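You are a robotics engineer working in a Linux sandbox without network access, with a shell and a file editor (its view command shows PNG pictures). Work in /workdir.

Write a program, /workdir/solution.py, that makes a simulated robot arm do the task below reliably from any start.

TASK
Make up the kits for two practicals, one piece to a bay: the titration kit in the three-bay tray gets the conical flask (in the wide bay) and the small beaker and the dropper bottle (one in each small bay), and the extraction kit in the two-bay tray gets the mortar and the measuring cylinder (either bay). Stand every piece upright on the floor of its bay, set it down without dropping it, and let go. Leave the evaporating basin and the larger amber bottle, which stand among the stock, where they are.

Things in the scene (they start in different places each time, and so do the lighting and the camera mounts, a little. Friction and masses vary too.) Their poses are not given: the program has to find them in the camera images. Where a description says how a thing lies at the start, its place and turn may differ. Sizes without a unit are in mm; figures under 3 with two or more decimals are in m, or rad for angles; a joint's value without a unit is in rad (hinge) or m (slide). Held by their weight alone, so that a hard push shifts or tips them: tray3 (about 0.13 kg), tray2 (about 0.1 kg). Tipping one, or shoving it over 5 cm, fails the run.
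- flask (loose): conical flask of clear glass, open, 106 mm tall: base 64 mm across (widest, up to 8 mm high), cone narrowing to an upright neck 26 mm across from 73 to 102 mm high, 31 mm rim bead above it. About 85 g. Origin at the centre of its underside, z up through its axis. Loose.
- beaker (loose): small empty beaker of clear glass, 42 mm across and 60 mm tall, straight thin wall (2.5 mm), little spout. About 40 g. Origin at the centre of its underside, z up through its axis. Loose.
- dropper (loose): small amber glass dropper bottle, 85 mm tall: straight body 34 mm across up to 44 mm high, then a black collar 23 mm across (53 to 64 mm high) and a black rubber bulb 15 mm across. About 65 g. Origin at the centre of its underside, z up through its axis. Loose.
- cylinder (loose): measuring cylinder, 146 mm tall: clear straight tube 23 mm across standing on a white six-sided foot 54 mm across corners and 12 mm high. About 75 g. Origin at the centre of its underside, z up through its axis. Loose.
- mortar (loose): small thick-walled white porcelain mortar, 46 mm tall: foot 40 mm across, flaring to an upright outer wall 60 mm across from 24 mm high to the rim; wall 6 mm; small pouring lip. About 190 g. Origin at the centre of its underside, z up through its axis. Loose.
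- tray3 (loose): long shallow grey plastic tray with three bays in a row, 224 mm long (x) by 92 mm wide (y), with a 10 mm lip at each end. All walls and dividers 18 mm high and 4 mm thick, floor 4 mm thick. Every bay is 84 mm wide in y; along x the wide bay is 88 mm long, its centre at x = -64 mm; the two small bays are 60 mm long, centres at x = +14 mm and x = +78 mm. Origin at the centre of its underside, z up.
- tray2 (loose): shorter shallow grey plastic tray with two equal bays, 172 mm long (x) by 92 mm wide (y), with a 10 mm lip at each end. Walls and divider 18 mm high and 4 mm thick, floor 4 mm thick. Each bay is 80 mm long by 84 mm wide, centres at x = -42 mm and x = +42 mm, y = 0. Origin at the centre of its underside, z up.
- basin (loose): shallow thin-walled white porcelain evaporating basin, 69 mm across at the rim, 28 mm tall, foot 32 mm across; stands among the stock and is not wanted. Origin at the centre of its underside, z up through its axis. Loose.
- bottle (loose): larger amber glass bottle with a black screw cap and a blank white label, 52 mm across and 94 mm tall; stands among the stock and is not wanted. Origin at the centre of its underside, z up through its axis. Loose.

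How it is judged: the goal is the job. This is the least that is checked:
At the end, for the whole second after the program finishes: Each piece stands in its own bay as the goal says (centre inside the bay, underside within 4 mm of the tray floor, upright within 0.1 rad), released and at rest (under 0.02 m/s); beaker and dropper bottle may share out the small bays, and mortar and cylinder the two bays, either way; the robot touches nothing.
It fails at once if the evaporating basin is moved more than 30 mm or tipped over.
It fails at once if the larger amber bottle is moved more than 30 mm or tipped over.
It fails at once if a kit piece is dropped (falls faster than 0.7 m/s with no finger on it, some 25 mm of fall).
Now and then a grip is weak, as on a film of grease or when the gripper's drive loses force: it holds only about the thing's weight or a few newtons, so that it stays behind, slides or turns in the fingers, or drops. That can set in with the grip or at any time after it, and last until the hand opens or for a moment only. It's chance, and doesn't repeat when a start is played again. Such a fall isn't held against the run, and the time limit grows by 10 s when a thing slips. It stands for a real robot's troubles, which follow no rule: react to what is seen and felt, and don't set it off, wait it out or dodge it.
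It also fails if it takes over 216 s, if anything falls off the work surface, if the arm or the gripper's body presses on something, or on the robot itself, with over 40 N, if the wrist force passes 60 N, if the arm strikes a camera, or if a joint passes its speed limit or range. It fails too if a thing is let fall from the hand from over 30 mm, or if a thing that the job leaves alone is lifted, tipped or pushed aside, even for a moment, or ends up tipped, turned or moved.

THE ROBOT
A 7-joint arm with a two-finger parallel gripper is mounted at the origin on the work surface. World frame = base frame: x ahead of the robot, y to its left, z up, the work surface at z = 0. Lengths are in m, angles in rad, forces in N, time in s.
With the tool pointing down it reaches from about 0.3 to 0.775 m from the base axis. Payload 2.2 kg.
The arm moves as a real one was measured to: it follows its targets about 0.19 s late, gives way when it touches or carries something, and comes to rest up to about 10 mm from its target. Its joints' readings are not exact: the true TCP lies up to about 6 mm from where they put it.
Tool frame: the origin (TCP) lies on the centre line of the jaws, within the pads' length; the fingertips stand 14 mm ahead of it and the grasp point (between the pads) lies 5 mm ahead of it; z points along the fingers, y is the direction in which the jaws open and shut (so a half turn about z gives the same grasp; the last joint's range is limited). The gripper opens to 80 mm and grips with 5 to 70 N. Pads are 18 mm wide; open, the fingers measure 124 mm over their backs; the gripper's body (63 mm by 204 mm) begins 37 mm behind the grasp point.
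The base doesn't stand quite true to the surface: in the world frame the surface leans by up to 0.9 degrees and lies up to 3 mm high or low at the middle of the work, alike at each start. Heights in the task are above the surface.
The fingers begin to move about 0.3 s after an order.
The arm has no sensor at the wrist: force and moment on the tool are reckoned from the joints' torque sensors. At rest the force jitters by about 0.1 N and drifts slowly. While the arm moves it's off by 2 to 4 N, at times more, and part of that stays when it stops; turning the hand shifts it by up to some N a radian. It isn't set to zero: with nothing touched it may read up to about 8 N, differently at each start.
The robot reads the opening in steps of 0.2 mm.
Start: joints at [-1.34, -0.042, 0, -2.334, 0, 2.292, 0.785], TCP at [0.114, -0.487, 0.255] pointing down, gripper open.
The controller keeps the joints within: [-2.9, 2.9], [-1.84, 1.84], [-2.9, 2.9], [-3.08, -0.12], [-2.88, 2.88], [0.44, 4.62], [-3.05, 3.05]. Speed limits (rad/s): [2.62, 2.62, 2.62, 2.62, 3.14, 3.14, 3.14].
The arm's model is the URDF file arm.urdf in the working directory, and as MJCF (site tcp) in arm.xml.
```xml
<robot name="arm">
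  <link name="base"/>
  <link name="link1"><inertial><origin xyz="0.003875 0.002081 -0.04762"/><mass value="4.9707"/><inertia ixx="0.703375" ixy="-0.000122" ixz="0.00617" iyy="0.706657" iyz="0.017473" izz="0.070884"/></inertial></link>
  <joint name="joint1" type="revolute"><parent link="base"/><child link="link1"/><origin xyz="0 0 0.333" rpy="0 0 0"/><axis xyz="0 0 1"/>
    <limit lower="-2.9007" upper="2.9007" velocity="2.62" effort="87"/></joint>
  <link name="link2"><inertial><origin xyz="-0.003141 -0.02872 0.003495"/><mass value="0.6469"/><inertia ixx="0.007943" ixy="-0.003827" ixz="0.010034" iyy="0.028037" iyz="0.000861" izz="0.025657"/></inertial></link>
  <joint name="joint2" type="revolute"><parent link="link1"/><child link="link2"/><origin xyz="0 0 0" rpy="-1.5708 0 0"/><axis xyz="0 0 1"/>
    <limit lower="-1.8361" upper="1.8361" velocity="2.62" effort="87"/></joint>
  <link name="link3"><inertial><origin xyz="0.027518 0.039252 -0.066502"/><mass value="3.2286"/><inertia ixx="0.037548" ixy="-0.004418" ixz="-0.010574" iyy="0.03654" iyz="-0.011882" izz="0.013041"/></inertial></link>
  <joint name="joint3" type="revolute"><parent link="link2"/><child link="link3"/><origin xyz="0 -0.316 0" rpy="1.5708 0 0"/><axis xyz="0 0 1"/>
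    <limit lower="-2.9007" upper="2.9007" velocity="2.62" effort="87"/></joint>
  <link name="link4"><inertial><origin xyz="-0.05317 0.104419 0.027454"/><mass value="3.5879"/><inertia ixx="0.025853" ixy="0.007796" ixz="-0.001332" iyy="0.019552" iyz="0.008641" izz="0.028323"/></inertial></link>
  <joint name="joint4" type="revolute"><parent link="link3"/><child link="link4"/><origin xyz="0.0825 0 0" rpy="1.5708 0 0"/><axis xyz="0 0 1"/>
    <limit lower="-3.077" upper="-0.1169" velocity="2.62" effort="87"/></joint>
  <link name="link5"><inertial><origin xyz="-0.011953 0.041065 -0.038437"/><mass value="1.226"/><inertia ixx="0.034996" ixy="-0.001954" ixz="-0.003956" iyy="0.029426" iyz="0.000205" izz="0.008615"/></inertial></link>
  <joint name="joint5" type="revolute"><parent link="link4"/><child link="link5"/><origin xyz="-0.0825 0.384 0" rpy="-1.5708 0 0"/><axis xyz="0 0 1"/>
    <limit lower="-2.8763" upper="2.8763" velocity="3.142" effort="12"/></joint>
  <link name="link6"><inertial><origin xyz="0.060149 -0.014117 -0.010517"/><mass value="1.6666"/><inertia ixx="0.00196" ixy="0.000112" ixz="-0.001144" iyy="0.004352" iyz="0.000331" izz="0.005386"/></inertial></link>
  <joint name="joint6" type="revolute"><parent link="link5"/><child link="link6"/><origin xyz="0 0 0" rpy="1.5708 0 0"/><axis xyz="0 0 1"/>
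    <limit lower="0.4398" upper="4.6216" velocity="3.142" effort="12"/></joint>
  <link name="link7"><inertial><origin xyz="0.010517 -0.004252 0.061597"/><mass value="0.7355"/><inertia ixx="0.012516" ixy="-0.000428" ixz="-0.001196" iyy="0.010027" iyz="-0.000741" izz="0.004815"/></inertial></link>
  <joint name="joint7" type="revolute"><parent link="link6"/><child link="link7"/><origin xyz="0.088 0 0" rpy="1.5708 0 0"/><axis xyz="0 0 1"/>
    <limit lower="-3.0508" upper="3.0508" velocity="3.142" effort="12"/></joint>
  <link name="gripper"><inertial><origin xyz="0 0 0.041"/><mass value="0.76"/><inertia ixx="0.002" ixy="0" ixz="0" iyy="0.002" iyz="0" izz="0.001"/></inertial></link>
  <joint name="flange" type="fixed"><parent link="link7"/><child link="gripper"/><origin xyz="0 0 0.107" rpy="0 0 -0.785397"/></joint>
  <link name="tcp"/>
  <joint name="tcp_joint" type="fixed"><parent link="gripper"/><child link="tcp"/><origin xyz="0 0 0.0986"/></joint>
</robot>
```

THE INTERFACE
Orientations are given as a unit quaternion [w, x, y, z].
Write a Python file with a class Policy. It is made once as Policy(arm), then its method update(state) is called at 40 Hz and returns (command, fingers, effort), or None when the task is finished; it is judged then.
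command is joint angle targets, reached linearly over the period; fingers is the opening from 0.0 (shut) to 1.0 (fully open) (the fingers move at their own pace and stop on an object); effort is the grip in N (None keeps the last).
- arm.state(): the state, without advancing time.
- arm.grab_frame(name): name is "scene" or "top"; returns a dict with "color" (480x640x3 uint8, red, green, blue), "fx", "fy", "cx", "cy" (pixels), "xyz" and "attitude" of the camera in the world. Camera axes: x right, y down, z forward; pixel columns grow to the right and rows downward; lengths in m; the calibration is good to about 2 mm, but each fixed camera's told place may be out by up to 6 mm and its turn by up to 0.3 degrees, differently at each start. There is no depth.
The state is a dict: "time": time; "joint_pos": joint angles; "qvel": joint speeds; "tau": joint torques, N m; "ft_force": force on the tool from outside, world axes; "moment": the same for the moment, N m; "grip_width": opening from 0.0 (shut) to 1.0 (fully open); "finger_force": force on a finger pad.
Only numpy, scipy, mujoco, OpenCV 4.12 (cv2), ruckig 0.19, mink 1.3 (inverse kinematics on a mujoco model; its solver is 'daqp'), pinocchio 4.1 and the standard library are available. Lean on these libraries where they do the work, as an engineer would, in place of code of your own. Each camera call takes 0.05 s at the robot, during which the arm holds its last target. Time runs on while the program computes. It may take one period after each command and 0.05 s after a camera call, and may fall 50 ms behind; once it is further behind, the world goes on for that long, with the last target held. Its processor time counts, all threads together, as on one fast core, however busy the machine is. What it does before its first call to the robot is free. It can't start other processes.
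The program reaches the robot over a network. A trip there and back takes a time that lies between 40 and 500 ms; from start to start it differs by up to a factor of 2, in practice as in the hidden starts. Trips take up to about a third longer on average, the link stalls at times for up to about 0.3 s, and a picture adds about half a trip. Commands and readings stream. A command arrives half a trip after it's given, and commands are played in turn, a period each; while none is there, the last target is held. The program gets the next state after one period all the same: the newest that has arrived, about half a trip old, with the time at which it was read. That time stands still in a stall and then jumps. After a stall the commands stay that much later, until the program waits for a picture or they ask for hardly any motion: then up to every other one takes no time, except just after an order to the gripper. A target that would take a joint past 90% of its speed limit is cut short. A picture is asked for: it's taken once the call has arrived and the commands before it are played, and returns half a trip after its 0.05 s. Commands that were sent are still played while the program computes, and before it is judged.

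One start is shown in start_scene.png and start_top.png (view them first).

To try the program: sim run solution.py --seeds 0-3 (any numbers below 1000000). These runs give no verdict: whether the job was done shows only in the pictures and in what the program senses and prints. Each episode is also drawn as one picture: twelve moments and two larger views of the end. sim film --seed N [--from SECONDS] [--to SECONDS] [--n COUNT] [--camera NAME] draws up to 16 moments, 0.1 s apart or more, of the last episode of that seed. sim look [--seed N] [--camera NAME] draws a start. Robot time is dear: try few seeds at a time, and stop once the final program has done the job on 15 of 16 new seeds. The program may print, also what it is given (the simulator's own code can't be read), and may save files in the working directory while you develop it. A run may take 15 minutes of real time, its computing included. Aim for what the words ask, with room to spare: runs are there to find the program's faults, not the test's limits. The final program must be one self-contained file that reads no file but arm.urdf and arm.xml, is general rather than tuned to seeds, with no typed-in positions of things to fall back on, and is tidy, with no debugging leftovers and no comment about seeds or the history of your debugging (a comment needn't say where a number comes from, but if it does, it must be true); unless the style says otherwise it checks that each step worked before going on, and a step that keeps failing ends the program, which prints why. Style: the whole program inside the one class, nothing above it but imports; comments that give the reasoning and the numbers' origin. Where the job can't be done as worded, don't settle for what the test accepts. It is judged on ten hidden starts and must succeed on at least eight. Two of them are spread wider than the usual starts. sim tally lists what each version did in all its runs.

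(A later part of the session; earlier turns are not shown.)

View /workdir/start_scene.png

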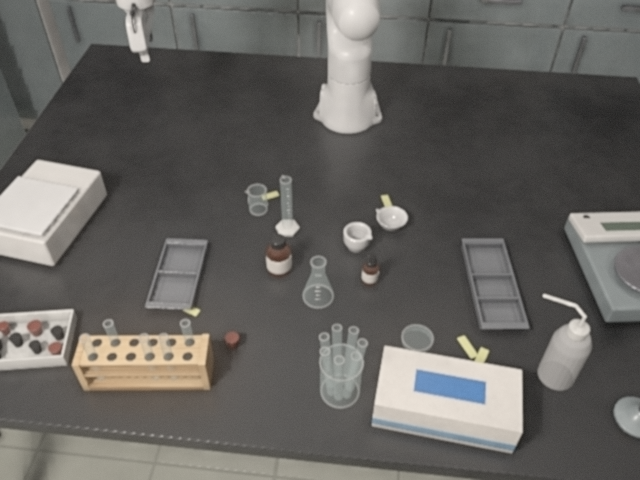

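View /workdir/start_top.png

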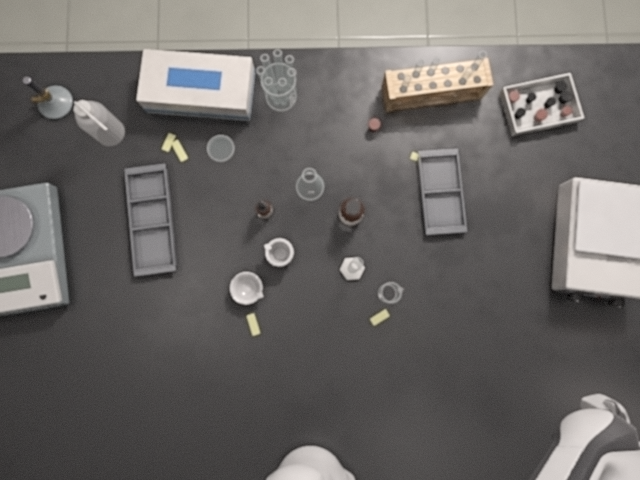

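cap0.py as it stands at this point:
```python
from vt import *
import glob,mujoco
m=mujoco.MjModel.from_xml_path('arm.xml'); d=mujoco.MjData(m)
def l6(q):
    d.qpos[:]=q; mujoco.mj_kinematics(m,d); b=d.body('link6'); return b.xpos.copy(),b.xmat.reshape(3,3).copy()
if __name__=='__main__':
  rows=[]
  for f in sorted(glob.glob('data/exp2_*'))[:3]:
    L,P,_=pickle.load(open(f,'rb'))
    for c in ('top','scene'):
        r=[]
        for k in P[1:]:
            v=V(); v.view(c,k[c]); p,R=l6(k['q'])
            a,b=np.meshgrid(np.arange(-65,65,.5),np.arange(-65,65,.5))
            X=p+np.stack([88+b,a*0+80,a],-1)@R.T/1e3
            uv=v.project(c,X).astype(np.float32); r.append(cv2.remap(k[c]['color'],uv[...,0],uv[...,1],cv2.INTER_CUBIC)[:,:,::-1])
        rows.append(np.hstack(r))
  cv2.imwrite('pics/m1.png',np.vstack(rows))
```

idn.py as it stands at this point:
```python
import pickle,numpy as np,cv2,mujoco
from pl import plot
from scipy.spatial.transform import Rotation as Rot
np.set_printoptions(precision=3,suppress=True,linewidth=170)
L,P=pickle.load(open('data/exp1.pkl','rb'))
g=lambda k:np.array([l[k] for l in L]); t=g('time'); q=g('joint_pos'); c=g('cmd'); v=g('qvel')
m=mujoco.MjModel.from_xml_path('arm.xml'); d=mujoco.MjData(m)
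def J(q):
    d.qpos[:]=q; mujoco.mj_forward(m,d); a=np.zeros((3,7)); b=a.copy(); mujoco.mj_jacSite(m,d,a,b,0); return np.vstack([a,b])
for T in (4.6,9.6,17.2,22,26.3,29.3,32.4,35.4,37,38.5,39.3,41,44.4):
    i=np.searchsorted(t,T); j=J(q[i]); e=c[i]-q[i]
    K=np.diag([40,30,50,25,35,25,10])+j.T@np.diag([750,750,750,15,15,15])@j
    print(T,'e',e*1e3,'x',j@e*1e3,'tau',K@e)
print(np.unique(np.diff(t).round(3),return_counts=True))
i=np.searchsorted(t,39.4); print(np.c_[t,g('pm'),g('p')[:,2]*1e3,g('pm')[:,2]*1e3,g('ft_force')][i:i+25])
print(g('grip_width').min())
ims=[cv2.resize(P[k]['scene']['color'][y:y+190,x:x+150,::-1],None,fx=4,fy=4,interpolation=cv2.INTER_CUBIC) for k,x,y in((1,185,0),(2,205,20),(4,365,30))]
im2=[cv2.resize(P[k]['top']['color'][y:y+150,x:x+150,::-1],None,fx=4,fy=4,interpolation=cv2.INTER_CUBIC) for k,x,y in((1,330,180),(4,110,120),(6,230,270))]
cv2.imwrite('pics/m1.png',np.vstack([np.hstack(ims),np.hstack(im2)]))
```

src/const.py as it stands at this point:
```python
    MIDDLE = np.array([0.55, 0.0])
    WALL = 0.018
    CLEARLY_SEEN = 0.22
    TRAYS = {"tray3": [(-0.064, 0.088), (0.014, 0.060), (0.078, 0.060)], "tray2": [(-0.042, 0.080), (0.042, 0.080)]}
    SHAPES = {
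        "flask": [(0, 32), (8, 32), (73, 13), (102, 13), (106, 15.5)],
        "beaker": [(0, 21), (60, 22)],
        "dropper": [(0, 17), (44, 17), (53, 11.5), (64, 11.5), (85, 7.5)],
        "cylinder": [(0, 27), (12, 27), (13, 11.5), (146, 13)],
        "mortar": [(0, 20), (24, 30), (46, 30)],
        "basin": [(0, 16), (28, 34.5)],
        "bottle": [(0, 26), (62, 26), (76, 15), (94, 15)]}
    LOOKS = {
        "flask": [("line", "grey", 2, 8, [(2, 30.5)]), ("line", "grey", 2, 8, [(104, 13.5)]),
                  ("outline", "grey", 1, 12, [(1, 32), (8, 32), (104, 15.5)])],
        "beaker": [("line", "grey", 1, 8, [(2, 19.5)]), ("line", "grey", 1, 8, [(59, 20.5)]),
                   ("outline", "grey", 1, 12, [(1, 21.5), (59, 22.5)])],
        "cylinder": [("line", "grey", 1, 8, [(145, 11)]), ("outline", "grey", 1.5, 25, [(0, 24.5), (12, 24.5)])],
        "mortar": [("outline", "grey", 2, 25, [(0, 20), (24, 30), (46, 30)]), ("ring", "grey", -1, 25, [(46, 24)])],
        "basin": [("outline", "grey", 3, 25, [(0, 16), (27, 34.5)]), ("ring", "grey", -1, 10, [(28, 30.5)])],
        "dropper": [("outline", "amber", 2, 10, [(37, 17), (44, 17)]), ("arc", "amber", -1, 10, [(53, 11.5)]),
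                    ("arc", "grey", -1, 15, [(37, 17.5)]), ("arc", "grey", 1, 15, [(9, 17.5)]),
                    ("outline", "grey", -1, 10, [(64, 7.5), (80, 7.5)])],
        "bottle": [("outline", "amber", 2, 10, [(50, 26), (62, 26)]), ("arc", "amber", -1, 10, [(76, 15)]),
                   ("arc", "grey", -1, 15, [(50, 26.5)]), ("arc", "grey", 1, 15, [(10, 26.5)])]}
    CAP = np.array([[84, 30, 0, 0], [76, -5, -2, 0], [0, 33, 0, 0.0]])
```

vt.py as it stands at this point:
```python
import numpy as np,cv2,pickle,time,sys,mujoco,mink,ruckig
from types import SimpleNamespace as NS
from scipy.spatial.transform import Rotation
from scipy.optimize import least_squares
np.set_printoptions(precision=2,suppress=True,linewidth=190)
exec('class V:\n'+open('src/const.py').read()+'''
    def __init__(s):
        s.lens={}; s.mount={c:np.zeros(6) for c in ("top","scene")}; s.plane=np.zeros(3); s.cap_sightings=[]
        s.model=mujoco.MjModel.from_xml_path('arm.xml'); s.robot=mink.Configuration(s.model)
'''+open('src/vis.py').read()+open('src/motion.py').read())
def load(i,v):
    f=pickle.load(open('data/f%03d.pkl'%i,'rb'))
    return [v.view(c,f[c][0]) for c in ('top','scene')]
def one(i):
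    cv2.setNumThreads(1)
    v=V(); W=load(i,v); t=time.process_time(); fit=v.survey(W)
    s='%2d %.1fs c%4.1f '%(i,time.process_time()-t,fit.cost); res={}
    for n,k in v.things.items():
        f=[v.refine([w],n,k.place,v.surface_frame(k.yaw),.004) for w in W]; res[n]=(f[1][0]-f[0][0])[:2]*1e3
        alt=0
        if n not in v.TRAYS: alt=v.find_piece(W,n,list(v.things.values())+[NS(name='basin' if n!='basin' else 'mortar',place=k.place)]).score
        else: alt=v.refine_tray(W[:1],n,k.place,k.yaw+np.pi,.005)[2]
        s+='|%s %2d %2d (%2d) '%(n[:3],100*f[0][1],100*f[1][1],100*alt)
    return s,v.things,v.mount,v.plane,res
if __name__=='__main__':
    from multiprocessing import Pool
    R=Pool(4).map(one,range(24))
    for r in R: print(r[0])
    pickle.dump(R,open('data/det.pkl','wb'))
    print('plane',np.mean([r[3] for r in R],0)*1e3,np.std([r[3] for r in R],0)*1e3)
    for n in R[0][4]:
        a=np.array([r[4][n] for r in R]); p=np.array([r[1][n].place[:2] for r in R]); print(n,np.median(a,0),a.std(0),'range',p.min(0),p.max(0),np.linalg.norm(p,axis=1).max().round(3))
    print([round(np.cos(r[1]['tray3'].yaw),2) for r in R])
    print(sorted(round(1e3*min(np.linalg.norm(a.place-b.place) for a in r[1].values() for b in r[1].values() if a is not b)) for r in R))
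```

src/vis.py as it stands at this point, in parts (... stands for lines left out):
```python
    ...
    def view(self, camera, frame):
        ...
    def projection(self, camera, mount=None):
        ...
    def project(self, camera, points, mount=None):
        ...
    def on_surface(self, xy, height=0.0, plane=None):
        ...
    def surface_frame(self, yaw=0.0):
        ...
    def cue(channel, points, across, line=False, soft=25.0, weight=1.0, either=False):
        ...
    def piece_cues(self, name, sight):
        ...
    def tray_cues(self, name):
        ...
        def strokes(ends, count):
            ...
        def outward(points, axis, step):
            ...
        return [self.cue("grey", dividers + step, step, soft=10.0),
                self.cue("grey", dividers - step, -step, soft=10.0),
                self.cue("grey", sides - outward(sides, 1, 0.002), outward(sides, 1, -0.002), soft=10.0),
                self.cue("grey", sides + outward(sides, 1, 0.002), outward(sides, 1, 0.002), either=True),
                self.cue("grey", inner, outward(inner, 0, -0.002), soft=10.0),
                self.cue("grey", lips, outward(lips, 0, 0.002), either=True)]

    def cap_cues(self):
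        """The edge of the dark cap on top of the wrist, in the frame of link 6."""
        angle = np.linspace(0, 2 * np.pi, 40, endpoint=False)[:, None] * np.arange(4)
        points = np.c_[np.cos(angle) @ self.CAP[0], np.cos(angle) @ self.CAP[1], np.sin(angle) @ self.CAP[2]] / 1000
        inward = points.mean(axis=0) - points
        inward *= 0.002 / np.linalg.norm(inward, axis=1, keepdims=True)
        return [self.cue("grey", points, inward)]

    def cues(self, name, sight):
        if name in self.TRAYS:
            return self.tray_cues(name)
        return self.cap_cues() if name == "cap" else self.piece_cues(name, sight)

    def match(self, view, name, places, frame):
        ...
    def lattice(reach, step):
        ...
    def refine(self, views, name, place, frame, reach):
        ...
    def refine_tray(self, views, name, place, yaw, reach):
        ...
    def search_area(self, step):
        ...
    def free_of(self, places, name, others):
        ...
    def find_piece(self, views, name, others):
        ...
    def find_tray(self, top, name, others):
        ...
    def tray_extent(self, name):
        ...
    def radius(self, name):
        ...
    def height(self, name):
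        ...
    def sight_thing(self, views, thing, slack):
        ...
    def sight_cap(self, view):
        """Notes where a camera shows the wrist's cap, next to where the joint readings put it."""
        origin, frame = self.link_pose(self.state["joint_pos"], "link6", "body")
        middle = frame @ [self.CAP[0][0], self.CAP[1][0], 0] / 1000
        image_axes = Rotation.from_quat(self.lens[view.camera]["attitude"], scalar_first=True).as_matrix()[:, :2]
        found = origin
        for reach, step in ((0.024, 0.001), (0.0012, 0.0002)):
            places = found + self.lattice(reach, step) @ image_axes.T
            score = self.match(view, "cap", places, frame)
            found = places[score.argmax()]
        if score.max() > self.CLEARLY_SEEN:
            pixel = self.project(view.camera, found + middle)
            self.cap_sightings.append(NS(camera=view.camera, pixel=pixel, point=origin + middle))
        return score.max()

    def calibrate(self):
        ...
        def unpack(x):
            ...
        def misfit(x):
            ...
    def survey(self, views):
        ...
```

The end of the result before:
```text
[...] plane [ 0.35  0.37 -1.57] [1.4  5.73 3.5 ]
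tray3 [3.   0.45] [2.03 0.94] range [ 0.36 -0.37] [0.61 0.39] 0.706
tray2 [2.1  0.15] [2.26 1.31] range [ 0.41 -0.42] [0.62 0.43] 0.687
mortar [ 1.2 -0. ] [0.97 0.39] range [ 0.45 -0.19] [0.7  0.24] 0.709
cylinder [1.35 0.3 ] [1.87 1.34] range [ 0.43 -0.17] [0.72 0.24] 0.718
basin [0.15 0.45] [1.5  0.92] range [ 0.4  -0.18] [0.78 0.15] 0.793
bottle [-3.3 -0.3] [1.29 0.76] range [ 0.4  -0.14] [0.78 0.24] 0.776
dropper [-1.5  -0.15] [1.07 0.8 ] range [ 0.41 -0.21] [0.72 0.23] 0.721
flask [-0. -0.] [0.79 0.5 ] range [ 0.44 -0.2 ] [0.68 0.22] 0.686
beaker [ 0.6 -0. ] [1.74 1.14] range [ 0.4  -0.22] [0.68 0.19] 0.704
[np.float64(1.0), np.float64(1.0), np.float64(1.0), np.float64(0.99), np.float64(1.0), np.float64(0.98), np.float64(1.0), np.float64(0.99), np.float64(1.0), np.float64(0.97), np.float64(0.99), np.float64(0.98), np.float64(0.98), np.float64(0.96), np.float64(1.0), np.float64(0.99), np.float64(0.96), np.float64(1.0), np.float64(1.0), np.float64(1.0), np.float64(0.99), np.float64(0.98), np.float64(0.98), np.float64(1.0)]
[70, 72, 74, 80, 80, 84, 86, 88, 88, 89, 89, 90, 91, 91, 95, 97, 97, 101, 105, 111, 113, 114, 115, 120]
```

```bash
cd /workdir; sed -i 's/(50, 26), (62, 26)\]), ("arc", "amber", -1, 10, \[(76, 15)/(53, 26), (64, 26)]), ("arc", "amber", -1, 10, [(78, 15)/; s/\[(50, 26.5)\]/[(53, 26.5)]/; s/\[(10, 26.5)\]/[(13, 26.5)]/; s/\[(37, 17.5)\]/[(38, 17.5)]/; s/\[(9, 17.5)\]/[(10, 17.5)]/' src/const.py
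cat > cap1.py <<'E'
from vt import *
import glob
from scipy.ndimage import map_coordinates
from scipy.sparse import lil_matrix
S=[]
for f in sorted(glob.glob('data/exp2_*'))+['data/exp1.pkl']:
    P=pickle.load(open(f,'rb'))[1]; v=V(); v.survey([v.view(c,P[0][c]) for c in ('top','scene')])
    S.append((v,P[1:] if 'exp2' in f else [P[1],P[4],P[5]]))
ang=np.linspace(0,2*np.pi,40,endpoint=False)[:,None]*np.arange(4)
def curve(C): return np.c_[np.cos(ang)@C[0],np.cos(ang)@C[1],np.sin(ang)@C[2]]/1e3
C=V.CAP.copy(); JS=float(sys.argv[1])
X=[np.r_[np.zeros(21),np.ravel([t.place[:2] for t in v.things.values()])*100] for v,_ in S]
sp=np.r_[np.tile([.0035]*3+[.002]*3,2),.004,.008,.008,[JS]*6]
for it in range(4):
    V.CAP=C; O=[]
    for v,P in S:
        o=[]
        for k in P:
            v.state={'joint_pos':k['q']}
            for c in ('top','scene'):
                w=v.view(c,k[c]); v.cap_sightings=[]; sc=v.sight_cap(w)
                if it==3: print('%.2f'%sc,end=' ')
                if not v.cap_sightings: continue
                s=v.cap_sightings[0]; p,R=v.link_pose(k['q'],'link6','body')
                uv=v.project(c,p+curve(C)@R.T)+s.pixel-v.project(c,s.point)
                t=np.roll(uv,-1,0)-np.roll(uv,1,0); n=np.c_[t[:,1],-t[:,0]]; n/=np.linalg.norm(n,axis=1)[:,None]; n*=np.sign((n*(uv-uv.mean(0))).sum())
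                r=np.arange(-3,3.01,.1); Q=uv[:,None]+n[:,None]*r[:,None]; G=lambda Q:map_coordinates(w.grey,[Q[...,1],Q[...,0]],order=1)
                g=G(Q+n[:,None]*.8)-G(Q-n[:,None]*.8); j=g.argmax(1); ok=(g.max(1)>25)&(j>0)&(j<len(r)-1)&(uv[:,1]>4)
                o.append((c,k['q'],ok,Q[np.arange(40),j],n))
        O.append(o)
    def res1(i,x,C):
        v=S[i][0]; y=x[:21]*sp; M={'top':y[:6],'scene':y[6:12]}; xy=dict(zip(v.things,x[21:].reshape(-1,2)/100))
        r=[(v.project(c,v.on_surface(xy[n],s.height,y[12:15]),M[c])-s.pixel)/s.error for (c,n),s in v.sightings.items()]
        for c,q,ok,e,n in O[i]:
            p,R=v.link_pose(q+np.r_[y[15:21],0],'link6','body'); r.append(((v.project(c,p+curve(C)@R.T,M[c])-e)*n).sum(1)[ok]/.8)
        return np.r_[np.concatenate(r),x[:21]]
    def res(z): return np.concatenate([res1(i,z[12+39*i:51+39*i],z[:12].reshape(3,4)) for i in range(len(S))])
    f=least_squares(res,np.r_[C.ravel(),np.concatenate(X)],loss='soft_l1',f_scale=1.5,max_nfev=8); C=f.x[:12].reshape(3,4); X=list(f.x[12:].reshape(len(S),-1))
    print(it,f.cost,len(f.fun),C.round(1).tolist())
print('sd',np.sqrt(np.diag(np.linalg.pinv(f.jac.T@f.jac))[:12]))
for x in X: print(x[:21]*sp*1e3)
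E
OMP_NUM_THREADS=1 python cap1.py 0.003 > o1 & OMP_NUM_THREADS=1 python cap1.py 0.0001 >o2; wait; cat o1 o2
```

```text
0 812.084679956903 1806 [[84.7, 32.2, 1.0, 0.9], [74.6, -6.6, -1.2, -0.6], [0.0, 33.7, 0.2, 0.7]]
1 482.9601324574625 1935 [[91.0, 46.1, -3.6, -12.2], [69.4, -10.7, 0.0, 1.9], [88.6, 21.8, -3.5, -11.5]]
2 548.3846102955002 1116 [[89.9, 42.3, -1.4, -8.7], [70.5, -8.6, -0.5, 0.9], [88.6, 20.5, -4.2, -12.2]]
0.40 0.33 0.53 0.49 0.43 0.67 0.51 0.57 0.45 0.58 0.68 0.37 0.51 0.71 0.44 0.52 0.49 0.55 0.39 0.74 0.33 0.69 0.60 0.71 0.73 0.55 0.36 0.74 0.44 0.48 0.51 0.57 0.45 0.74 0.36 0.70 0.48 0.72 0.73 0.58 0.40 0.75 0.49 0.40 0.40 0.69 0.39 0.70 3 492.00180131379847 1514 [[88.3, 40.5, 0.3, -6.4], [71.1, -9.1, -0.3, 1.5], [88.6, 22.3, -2.4, -10.9]]
sd [0.47 0.12 0.5  0.3  0.45 0.16 0.16 0.14  nan 0.27 0.57 0.31]
[  1.26  -0.55   2.66  -4.16   0.36   1.09   5.58   1.21  10.78  -1.15 -14.63  -0.39  -9.38  -4.45  -8.34  -2.4    8.73   0.16  -0.76   1.58   4.71]
[ -1.3   -0.48  -6.69  -0.29   3.25   0.71   4.09  -1.19  17.57  -3.9  -10.98   1.09  -6.98   2.34  -8.75  -2.45   5.72   1.05   0.05  -0.26   0.53]
[ -0.42   1.03  -3.81   1.21   1.35  -0.85   2.3    0.94  18.61   0.82 -11.03   0.78  -8.3    0.06  -5.05  -0.87   4.51   1.06  -0.99   0.68  -0.78]
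[-4.89 -1.42 -1.14  0.12  1.27  1.3  -1.46 -1.08 -5.97 -1.16 -1.14 -0.28  3.75  4.64 -4.75 -0.46  0.   -0.42 -0.31 -0.16 -1.68]
0 877.6822441754105 1806 [[84.7, 32.2, 1.0, 1.0], [74.0, -6.7, -1.2, -0.6], [0.0, 33.7, 0.2, 0.7]]
1 517.7196951132138 1935 [[88.7, 41.0, -0.7, -7.1], [70.3, -9.5, -0.6, 0.7], [-371.7, 26.3, -1.2, -7.0]]
2 548.3537794124522 1820 [[88.4, 38.3, -0.8, -4.7], [70.7, -9.6, -0.9, 0.6], [-371.7, 26.2, -2.3, -6.6]]
0.75 0.38 0.74 0.54 0.67 0.69 0.76 0.59 0.77 0.60 0.79 0.35 0.54 0.72 0.73 0.55 0.70 0.57 0.61 0.75 0.66 0.70 0.77 0.72 0.79 0.56 0.57 0.75 0.73 0.53 0.72 0.61 0.66 0.75 0.67 0.71 0.76 0.73 0.78 0.59 0.52 0.76 0.78 0.43 0.70 0.70 0.72 0.70 3 458.3114293494015 1911 [[89.2, 37.2, -1.5, -3.5], [70.3, -9.3, -0.6, 0.3], [-371.7, 28.2, -3.5, -4.6]]
sd [0.81 0.38 0.85 0.47 0.4  0.19 0.19 0.13 0.   0.73 1.32 0.79]
[  0.36  -0.6    6.71  -2.9   -0.85   3.14   0.04   2.63  22.03   0.1  -22.29   0.38  -6.69  -0.97  -8.04  -0.01   0.02  -0.    -0.01   0.     0.  ]
[ -2.7   -0.25  -4.08   0.01   1.78   2.26   0.12  -0.13  23.82  -3.35 -15.33   1.71  -4.79   5.17  -9.21  -0.01   0.02  -0.    -0.01  -0.    -0.  ]
[ -0.82   0.51  -1.04   1.95   1.02  -0.49  -1.26   0.02  23.43   1.32 -14.38   0.03  -6.24   2.34  -5.8    0.     0.02   0.01  -0.01  -0.    -0.  ]
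[-4.81 -1.73 -0.12  0.78  0.82  2.49 -0.21 -0.55 -5.55 -0.62 -1.17  0.04  3.53  5.57 -6.07 -0.    0.   -0.   -0.    0.   -0.  ]
/workdir/cap1.py:40: RuntimeWarning: invalid value encountered in sqrt
  print('sd',np.sqrt(np.diag(np.linalg.pinv(f.jac.T@f.jac))[:12]))
```

```bash
cd /workdir; python - <<'E'
s=open('src/vis.py').read()
a=s.index('    def cap_cues'); b=s.index('    def cues(self')
s=s[:a]+'''    def cap_edge(self):
        """The edge of the dark cap on top of the wrist, in the frame of link 6."""
        angle = np.linspace(0, 2 * np.pi, 40, endpoint=False)
        radius, height = self.CAP @ np.cos(np.outer(np.arange(4), angle)) / 1000
        return np.c_[0.088 + radius * np.cos(angle), height, radius * np.sin(angle)]

    def cap_cues(self, sight):
        points = self.cap_edge()
        inward = np.cross(np.roll(points, -1, axis=0) - np.roll(points, 1, axis=0), sight)
        return [self.cue("grey", points, 0.0025 * inward / np.linalg.norm(inward, axis=1, keepdims=True))]

'''+s[b:]
s=s.replace("self.cap_cues() if","self.cap_cues(sight) if").replace("frame @ [self.CAP[0][0], self.CAP[1][0], 0] / 1000","frame @ self.cap_edge().mean(axis=0)")
s=s.replace("np.cross(np.roll(points, -1, axis=0) - np.roll(points, 1, axis=0), sight)","np.cross(np.roll(points, -1, axis=0) - np.roll(points, 1, axis=0), sight)")
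open('src/vis.py','w').write(s)
s=open('src/const.py').read(); s=s[:s.index('    CAP =')]+'    CAP = np.array([[33, -3, 0.5, 0.5], [74.6, -6.6, -1.2, -0.6]])\n'; open('src/const.py','w').write(s)
s=open('cap1.py').read()
s=s.replace("def curve(C): return np.c_[np.cos(ang)@C[0],np.cos(ang)@C[1],np.sin(ang)@C[2]]/1e3","def curve(C): return V.cap_edge(NS(CAP=C))").replace("12+39","8+39").replace("51+39","47+39").replace("[:12].reshape(3,4)","[:8].reshape(2,4)").replace("f.x[12:]","f.x[8:]").replace("))[:12]","))[:8]").replace("O=[]","O=[]; T=[]")
s=s.replace("                o.append(","""                c0=uv.mean(0).astype(int)-35; im=cv2.warpAffine(k[c]['color'],np.array([[3,0,-3*c0[0]],[0,3,-3*c0[1]]],float),(210,210),flags=cv2.INTER_CUBIC)
                for a in (uv-c0)*3: cv2.circle(im,tuple(a.round().astype(int).tolist()),1,(0,0,255),-1)
                T.append(im)
                o.append(""")
s+="""
T+=[T[0]*0]*(-len(T)%8); cv2.imwrite('pics/m1.png',np.vstack([np.hstack(T[i:i+8]) for i in range(0,len(T),8)]))
for (v,_),o,x in zip(S,O,X):
    y=x[:21]*sp; M={'top':y[:6],'scene':y[6:12]}; out=[]
    for c,q,ok,e,n in o:
        p,R=v.link_pose(q+np.r_[y[15:21],0],'link6','body'); r=((v.project(c,p+curve(C)@R.T,M[c])-e)*n).sum(1)[ok]; out.append(np.linalg.lstsq(n[ok],r)[0])
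    print(np.array(out).T)
"""
open('cap1.py','w').write(s)
E
OMP_NUM_THREADS=1 python cap1.py 0.003 > o1 & OMP_NUM_THREADS=1 python cap1.py 0.0001 >o2; wait; cat o1 o2
```

View /workdir/pics/m1.png

```text
0 661.4028229610819 1936 [[33.2, -2.0, 0.4, 0.6], [72.7, -7.7, -0.9, -0.9]]
1 477.3694997968366 1930 [[33.1, -2.7, 0.5, 0.6], [70.9, -7.6, -0.9, -0.9]]
2 474.30396691851547 1933 [[33.1, -2.6, 0.5, 0.6], [70.8, -7.6, -0.9, -0.9]]
0.77 0.47 0.75 0.64 0.72 0.76 0.80 0.68 0.79 0.68 0.80 0.52 0.65 0.75 0.76 0.64 0.74 0.65 0.67 0.79 0.67 0.75 0.79 0.77 0.80 0.70 0.65 0.78 0.76 0.59 0.74 0.66 0.71 0.80 0.69 0.75 0.78 0.78 0.79 0.74 0.58 0.78 0.79 0.49 0.74 0.76 0.73 0.76 3 475.4965307615767 1935 [[33.1, -2.6, 0.5, 0.6], [70.8, -7.6, -0.8, -0.9]]
sd [0.05 0.4  0.06 0.05 0.42 0.11 0.12 0.1 ]
[  1.25  -0.92   0.42  -3.23   1.33   1.32   1.81   0.99   9.56  -0.52 -15.94  -0.51 -10.62  -3.52  -7.98  -2.68   9.43   1.32  -1.17   1.76   1.69]
[ -0.8   -0.19  -8.8   -0.53   4.94   1.03   1.77  -1.32  16.55  -4.19 -12.52   0.6   -9.87   2.91  -9.74  -2.11   8.63   1.17   0.62   0.12  -1.3 ]
[ -0.     0.7   -6.17   1.83   2.89  -0.32   0.08   0.54  16.42   0.97 -11.75   0.21 -10.9    0.45  -5.6   -0.52   8.26   1.01   0.15   0.65  -1.24]
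[-5.83 -1.49 -2.16  0.06  0.86  1.21 -2.66 -1.26 -7.43 -1.38 -0.9  -0.33  3.43  5.07 -5.43 -0.2   1.26 -0.81  0.66  0.21 -2.79]
[[ 0.14  1.74  0.03 -0.95  0.01  1.41 -0.08 -1.34 -0.06 -0.15 -0.06 -0.03 -0.02 -0.2 ]
 [-0.17 -0.15  0.37 -0.23  0.21  0.33  0.05 -0.3  -0.21 -0.27 -0.05  0.08 -0.1  -0.12]]
[[ 0.21  1.26 -0.14 -1.15  0.1   1.19 -0.12 -1.23 -0.07  0.04 -0.01  0.13  0.02 -0.13]
 [-0.08 -0.12  0.27 -0.28  0.27  0.29 -0.02 -0.23 -0.14  0.   -0.03  0.14 -0.23 -0.11]]
[[ 0.07  1.79 -0.07 -1.13  0.07  1.28 -0.23 -1.51 -0.04 -0.01  0.07  0.09  0.08 -0.19]
 [-0.1   0.07  0.49 -0.18  0.22  0.27  0.02 -0.15 -0.23  0.06 -0.04  0.03 -0.29 -0.09]]
[[-0.    0.35  0.01  0.01 -0.   -0.07]
 [-0.03 -0.1   0.07 -0.01 -0.02  0.04]]
0 754.7639661260108 1936 [[33.1, -1.7, 0.4, 0.7], [71.6, -7.9, -0.9, -0.9]]
1 526.5707649974449 1930 [[33.2, -1.4, 0.4, 0.6], [70.5, -7.8, -1.0, -0.9]]
2 508.81361654181455 1934 [[33.2, -1.3, 0.3, 0.6], [70.7, -7.7, -1.0, -1.0]]
0.77 0.46 0.75 0.63 0.73 0.76 0.80 0.67 0.79 0.67 0.80 0.51 0.65 0.75 0.76 0.63 0.74 0.64 0.67 0.79 0.67 0.75 0.79 0.77 0.80 0.69 0.66 0.78 0.76 0.59 0.75 0.66 0.71 0.80 0.69 0.75 0.78 0.78 0.79 0.73 0.59 0.78 0.80 0.49 0.74 0.76 0.73 0.76 3 510.030594208805 1932 [[33.2, -1.3, 0.4, 0.6], [70.7, -7.7, -1.0, -1.0]]
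sd [0.04 0.3  0.05 0.05 0.39 0.09 0.12 0.1 ]
[ -0.34  -0.17   5.96  -3.46  -1.22   3.25  -1.86   2.88  23.78   0.01 -24.43   0.64  -7.66   0.75  -8.19  -0.01   0.02   0.    -0.     0.     0.  ]
[ -3.83  -0.01  -4.96  -0.3    0.76   2.17  -1.42   0.21  27.48  -3.85 -18.87   1.67  -6.32   6.63  -9.83  -0.01   0.02   0.     0.    -0.    -0.  ]
[ -1.88   0.44  -1.77   2.02   0.19  -0.4   -3.17   0.19  27.48   1.42 -18.37   0.26  -8.13   3.52  -6.14  -0.     0.02   0.01   0.    -0.    -0.  ]
[-5.13 -1.46 -0.94  0.49  1.02  2.34 -1.05 -0.46 -6.04 -0.84 -1.23  0.07  3.2   5.25 -5.61 -0.    0.   -0.   -0.    0.   -0.  ]
[[ 0.04  1.71  0.07 -0.89 -0.15  1.47  0.02 -1.42 -0.04 -0.25 -0.02 -0.04 -0.01 -0.19]
 [-0.1  -0.36  0.19 -0.67  0.11  0.17  0.04 -0.46 -0.11 -0.17 -0.13  0.2   0.12  0.12]]
[[ 0.06  1.27 -0.1  -1.   -0.04  1.23  0.01 -1.37 -0.05  0.04 -0.    0.09  0.09 -0.14]
 [-0.03 -0.4   0.09 -0.44  0.13  0.13 -0.02 -0.28 -0.02  0.17 -0.02  0.21 -0.09  0.12]]
[[ 0.    1.85 -0.08 -1.01 -0.12  1.26 -0.1  -1.45  0.03 -0.07  0.12  0.06  0.06 -0.22]
 [-0.03 -0.18  0.34 -0.44  0.09  0.12 -0.01 -0.23 -0.14  0.22 -0.09  0.04 -0.09  0.12]]
[[ 0.03  0.23 -0.03 -0.    0.   -0.02]
 [-0.05 -0.02  0.09 -0.01 -0.02  0.03]]
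```

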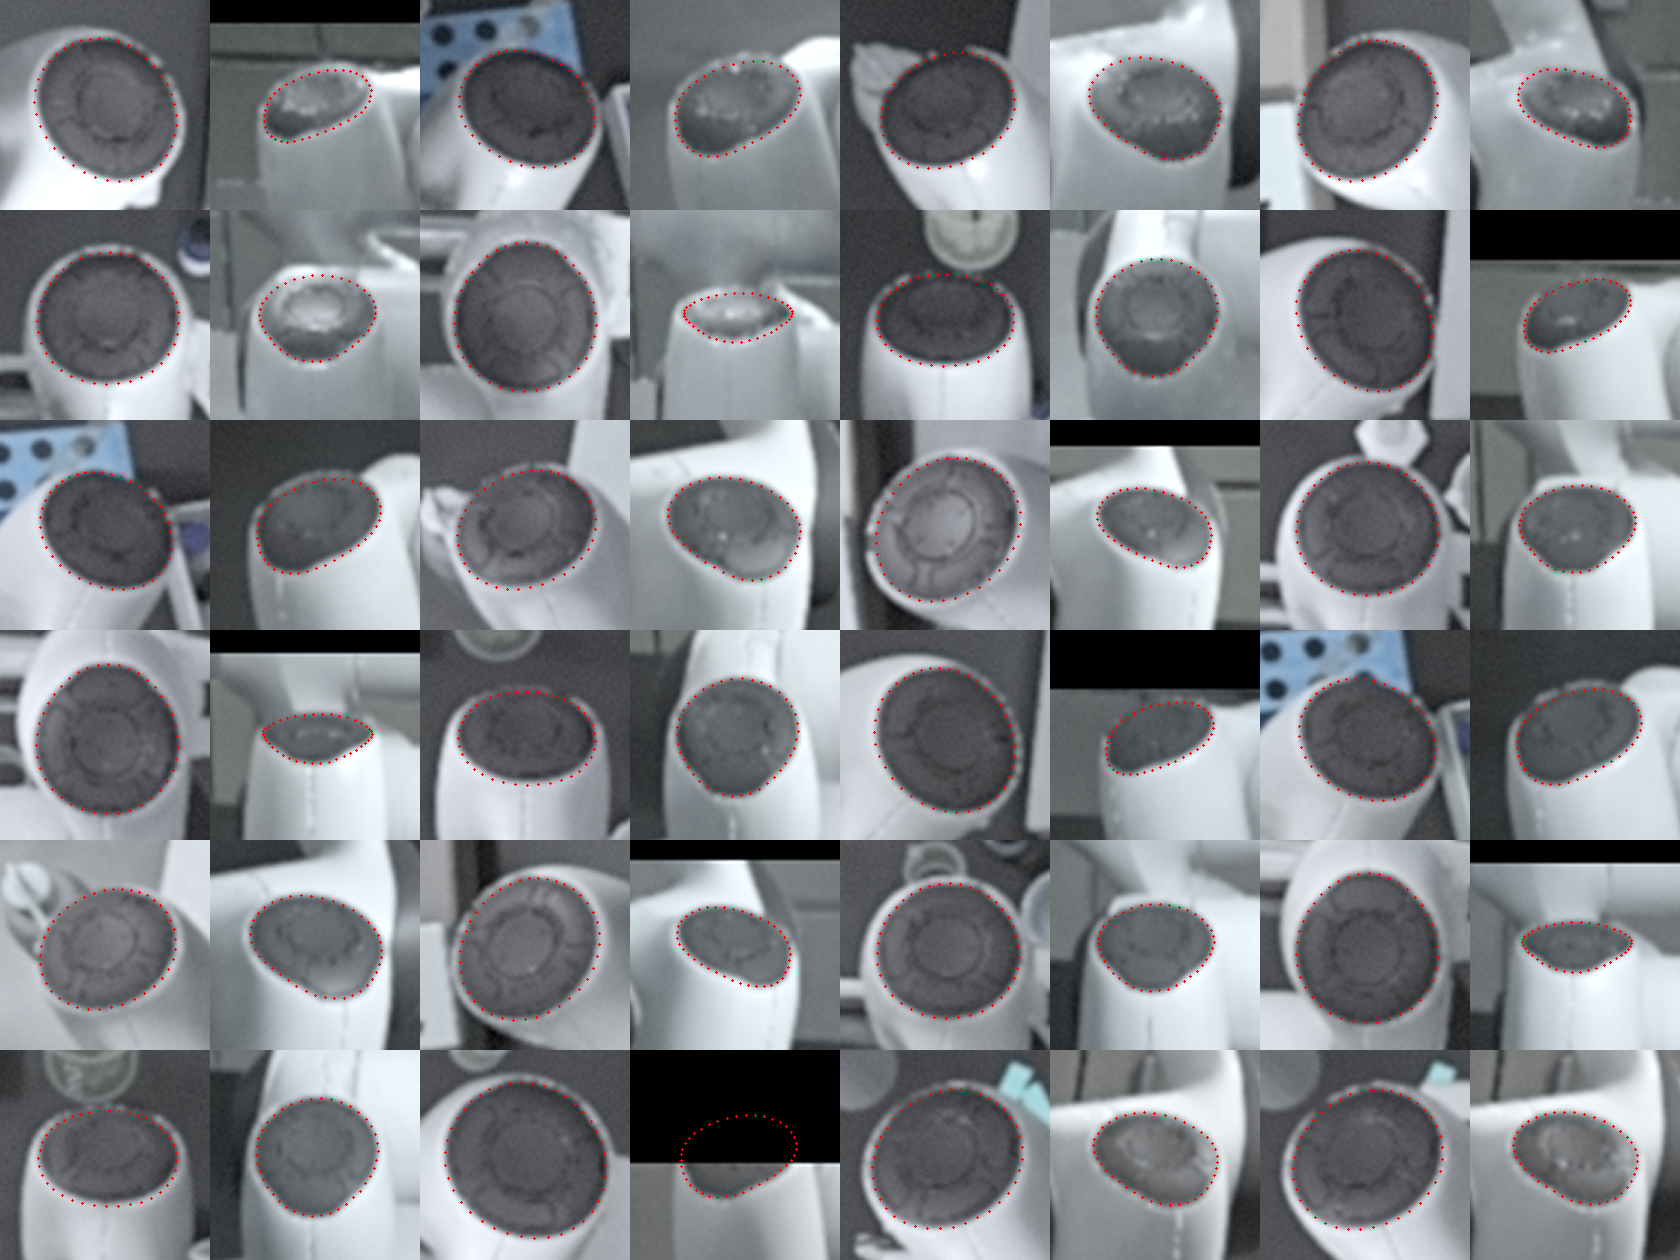

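```bash
cd /workdir; python - <<'E'
s=open('cap1.py').read()
s=s.replace("S=[]\n","""S=[]; K=np.zeros(4)
def pr(v,c,X,M):
    uv=v.project(c,X,M); t=v.lens[c]; n=(uv-[t['cx'],t['cy']])/t['fx']; j=2*(c=='scene')
    return n*(1+K[j+1]+K[j]*(n*n).sum(-1,keepdims=True))*t['fx']+[t['cx'],t['cy']]
""",1)
s=s.replace("v.project(c,v.on_surface(xy[n],s.height,y[12:15]),M[c])","pr(v,c,v.on_surface(xy[n],s.height,y[12:15]),M[c])").replace("v.project(c,p+curve(C)@R.T,M[c])","pr(v,c,p+curve(C)@R.T,M[c])")
s=s.replace("    def res(z): return np.concatenate([","    def res(z):\n        K[:]=z[-4:]/100\n        return np.concatenate([z[-4:]*[0,FS,0,FS]]+[").replace("np.concatenate(X)]","np.concatenate(X),K*100]").replace("f.x[8:]","f.x[8:-4]").replace("print(it,","print(it,K*100,").replace("JS=float","FS=float(sys.argv[2]);JS=float").replace("))[:8]","))[np.r_[:8,-4:0]]").replace("range(4):","range(2,4):")
open('cap1.py','w').write(s)
E
sed -i 's/CAP = .*/CAP = np.array([[33.1, -2.6, 0.5, 0.6], [72.0, -7.6, -0.9, -0.9]])/' src/const.py
export OMP_NUM_THREADS=1; python cap1.py 0.003 100 > o1 & python cap1.py 0.0001 100 >o2 & python cap1.py 0.003 1 >o3; wait; cat o1; echo; cat o2; echo; head -8 o3
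```

```text
2 [0.55 0.   0.03 0.1 ] 686.4999317784789 1938 [[33.1, -2.3, 0.5, 0.6], [71.5, -7.8, -0.7, -0.9]]
0.77 0.46 0.75 0.63 0.72 0.76 0.80 0.68 0.79 0.67 0.80 0.51 0.65 0.75 0.76 0.63 0.74 0.64 0.67 0.79 0.67 0.76 0.79 0.77 0.80 0.69 0.65 0.78 0.76 0.59 0.75 0.66 0.71 0.80 0.69 0.75 0.78 0.78 0.79 0.73 0.59 0.78 0.79 0.49 0.74 0.76 0.73 0.76 3 [ 0.69  0.    0.76 -0.04] 615.5181750996431 1933 [[33.1, -2.2, 0.5, 0.6], [71.6, -7.8, -0.7, -0.9]]
sd [0.05 0.44 0.06 0.05 0.45 0.12 0.13 0.11 0.62 0.01 0.55 0.05]
[-0.43 -2.79  3.66 -1.12 -0.3   1.49  4.45  0.55 -1.61  0.08 -3.32  0.06 -0.57 -1.53 -2.08 -1.82  4.33 -0.43 -2.8   0.24  0.53]
[-3.97 -0.66 -6.43  0.35  1.38  1.59  3.2  -2.5   5.65 -2.2  -0.94  0.76  0.66  0.29 -2.24 -1.08  4.03  0.46 -1.66 -0.19 -0.38]
[-2.25  1.25 -4.01  1.07  0.42 -0.56  1.55  0.58  5.36  0.34 -0.75  0.29 -1.36  0.26 -0.95 -0.37  4.93  0.49 -2.01 -0.11 -0.39]
[-5.69 -0.99 -0.16 -0.12  1.14  0.85  1.27 -1.29 -2.9  -0.1  -1.41  0.4   2.91  1.26 -1.79 -0.31  0.45 -0.24  0.71  0.09 -0.51]
[[ 0.04  1.45  0.02 -1.86 -0.05  2.3   0.22 -0.84 -0.1  -0.12 -0.09  0.06 -0.06 -0.29]
 [-0.06  0.28  0.07 -1.3   0.08 -0.36  0.02  0.54 -0.06  0.17  0.21  0.95 -0.09 -0.13]]
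[[ 0.14  0.79 -0.16 -2.14  0.16  2.19  0.1  -0.74 -0.06  0.1   0.01  0.17  0.04 -0.16]
 [-0.08  0.05  0.04 -1.32  0.14 -0.26 -0.03  0.54  0.01  0.23  0.3   0.82 -0.25 -0.13]]
[[-0.02  1.36 -0.12 -2.05  0.02  2.21 -0.05 -0.9   0.05 -0.04  0.09  0.08  0.12 -0.29]
 [-0.08  0.6   0.39 -0.77  0.02 -0.43  0.02  0.24 -0.12  0.31  0.25  0.62 -0.3  -0.05]]
[[ 0.08  1.23 -0.04 -0.11 -0.03 -0.17]
 [-0.15 -0.11  0.16  0.03  0.03  0.09]]

2 [ 0.03 -0.    0.4  -0.24] 793.3204418692843 1938 [[33.1, -1.9, 0.4, 0.6], [71.1, -8.0, -0.8, -0.9]]
0.77 0.46 0.75 0.62 0.72 0.76 0.80 0.67 0.79 0.67 0.80 0.50 0.65 0.75 0.76 0.63 0.74 0.64 0.67 0.79 0.67 0.76 0.79 0.77 0.80 0.69 0.66 0.78 0.76 0.59 0.75 0.65 0.71 0.80 0.69 0.75 0.78 0.78 0.79 0.73 0.59 0.78 0.79 0.49 0.74 0.76 0.73 0.76 3 [0.09 0.   0.43 0.06] 747.955109583927 1933 [[33.1, -1.9, 0.4, 0.6], [71.0, -8.0, -0.8, -0.9]]
sd [0.05 0.33 0.06 0.05 0.43 0.1  0.13 0.11 0.6  0.01 0.54 0.05]
[-0.06 -1.83  5.85 -1.17 -0.26  2.66  3.64  1.29 -0.22  0.46 -2.72  0.05  2.11 -0.49 -1.43 -0.01  0.01 -0.   -0.01  0.    0.  ]
[-3.87 -0.36 -5.    0.3   1.33  1.8   1.99 -2.44  6.36 -1.79 -0.45  0.88  2.65  0.36 -1.79 -0.    0.01 -0.   -0.    0.   -0.  ]
[-2.16  1.34 -1.98  0.92  0.41 -0.55  0.12  0.35  6.4   0.3  -0.14  0.22  1.65  0.24 -0.76 -0.    0.01  0.   -0.   -0.   -0.  ]
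[-5.64 -0.74 -1.04 -0.16  1.12  0.8   1.4  -1.12 -3.49 -0.08 -1.56  0.33  2.11  0.93 -1.34 -0.   -0.   -0.    0.    0.   -0.  ]
[[ 0.07  0.96  0.07 -2.28 -0.21  2.89  0.27 -0.61 -0.15 -0.09 -0.01  0.   -0.14 -0.16]
 [-0.25  0.32 -0.13 -1.78  0.26 -1.1   0.28  0.37 -0.02  0.08  0.04  1.21 -0.02 -0.4 ]]
[[ 0.13  0.43 -0.09 -2.48 -0.01  2.78  0.2  -0.46 -0.03  0.14  0.06  0.15  0.01 -0.11]
 [-0.15 -0.14 -0.14 -1.89  0.13 -0.86  0.06  0.45  0.06  0.11  0.18  0.94 -0.21 -0.46]]
[[-0.08  1.03 -0.03 -2.5  -0.12  2.71  0.02 -0.57  0.05 -0.06  0.1   0.11  0.15 -0.26]
 [ 0.05  0.43  0.28 -1.48 -0.09 -1.14 -0.01  0.13 -0.1   0.19  0.13  0.81 -0.21 -0.43]]
[[ 0.05  1.11 -0.05  0.01 -0.03 -0.03]
 [-0.22 -0.16  0.22 -0.16  0.11 -0.09]]

2 [ 0.53  0.18  1.43 -0.25] 617.9445733422655 1938 [[33.1, -2.1, 0.5, 0.6], [71.6, -7.8, -0.7, -0.9]]
0.77 0.46 0.75 0.63 0.72 0.76 0.80 0.67 0.79 0.67 0.80 0.51 0.65 0.75 0.76 0.63 0.74 0.64 0.66 0.79 0.67 0.76 0.79 0.77 0.80 0.69 0.65 0.78 0.76 0.59 0.75 0.66 0.71 0.80 0.68 0.75 0.78 0.78 0.80 0.73 0.59 0.78 0.79 0.49 0.74 0.76 0.73 0.76 3 [1.27 0.3  4.73 0.92] 435.08879496543136 1934 [[33.0, -4.5, 0.6, 0.6], [70.1, -7.5, -0.7, -0.9]]
sd [0.05 0.44 0.06 0.05 0.46 0.12 0.12 0.1  0.66 0.31 0.65 0.34]
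[ -0.32  -1.18  -1.52  -2.96   1.4    1.42  15.34   1.85   7.71  -1.06  -7.17  -0.96 -11.15  -9.7   -9.21  -2.05  15.1    0.5   -2.21   1.79   2.3 ]
[ -3.41  -0.94 -11.13   0.51   3.55   1.25  16.15  -0.6   14.68  -3.66  -2.94   0.25  -9.37  -5.13  -9.47  -1.49  13.71   0.33  -0.93  -0.35  -1.35]
[ -1.99   0.18  -8.04   2.54   2.24  -0.21  13.47   1.21  14.71   1.42  -2.67  -0.02 -10.47  -4.4   -6.44  -0.28  13.54   0.8   -0.93   0.5   -1.09]
[-7.8  -0.57 -2.66 -0.16  0.77  1.31  1.71 -0.18 -1.09 -2.15  0.5  -1.26  5.42  3.05 -6.81  0.56  1.38 -0.61 -0.62 -1.12 -2.87]
[[ 0.16  1.4  -0.11 -0.73  0.09  1.09 -0.12 -1.15 -0.07 -0.12  0.02 -0.04 -0.03 -0.16]
```

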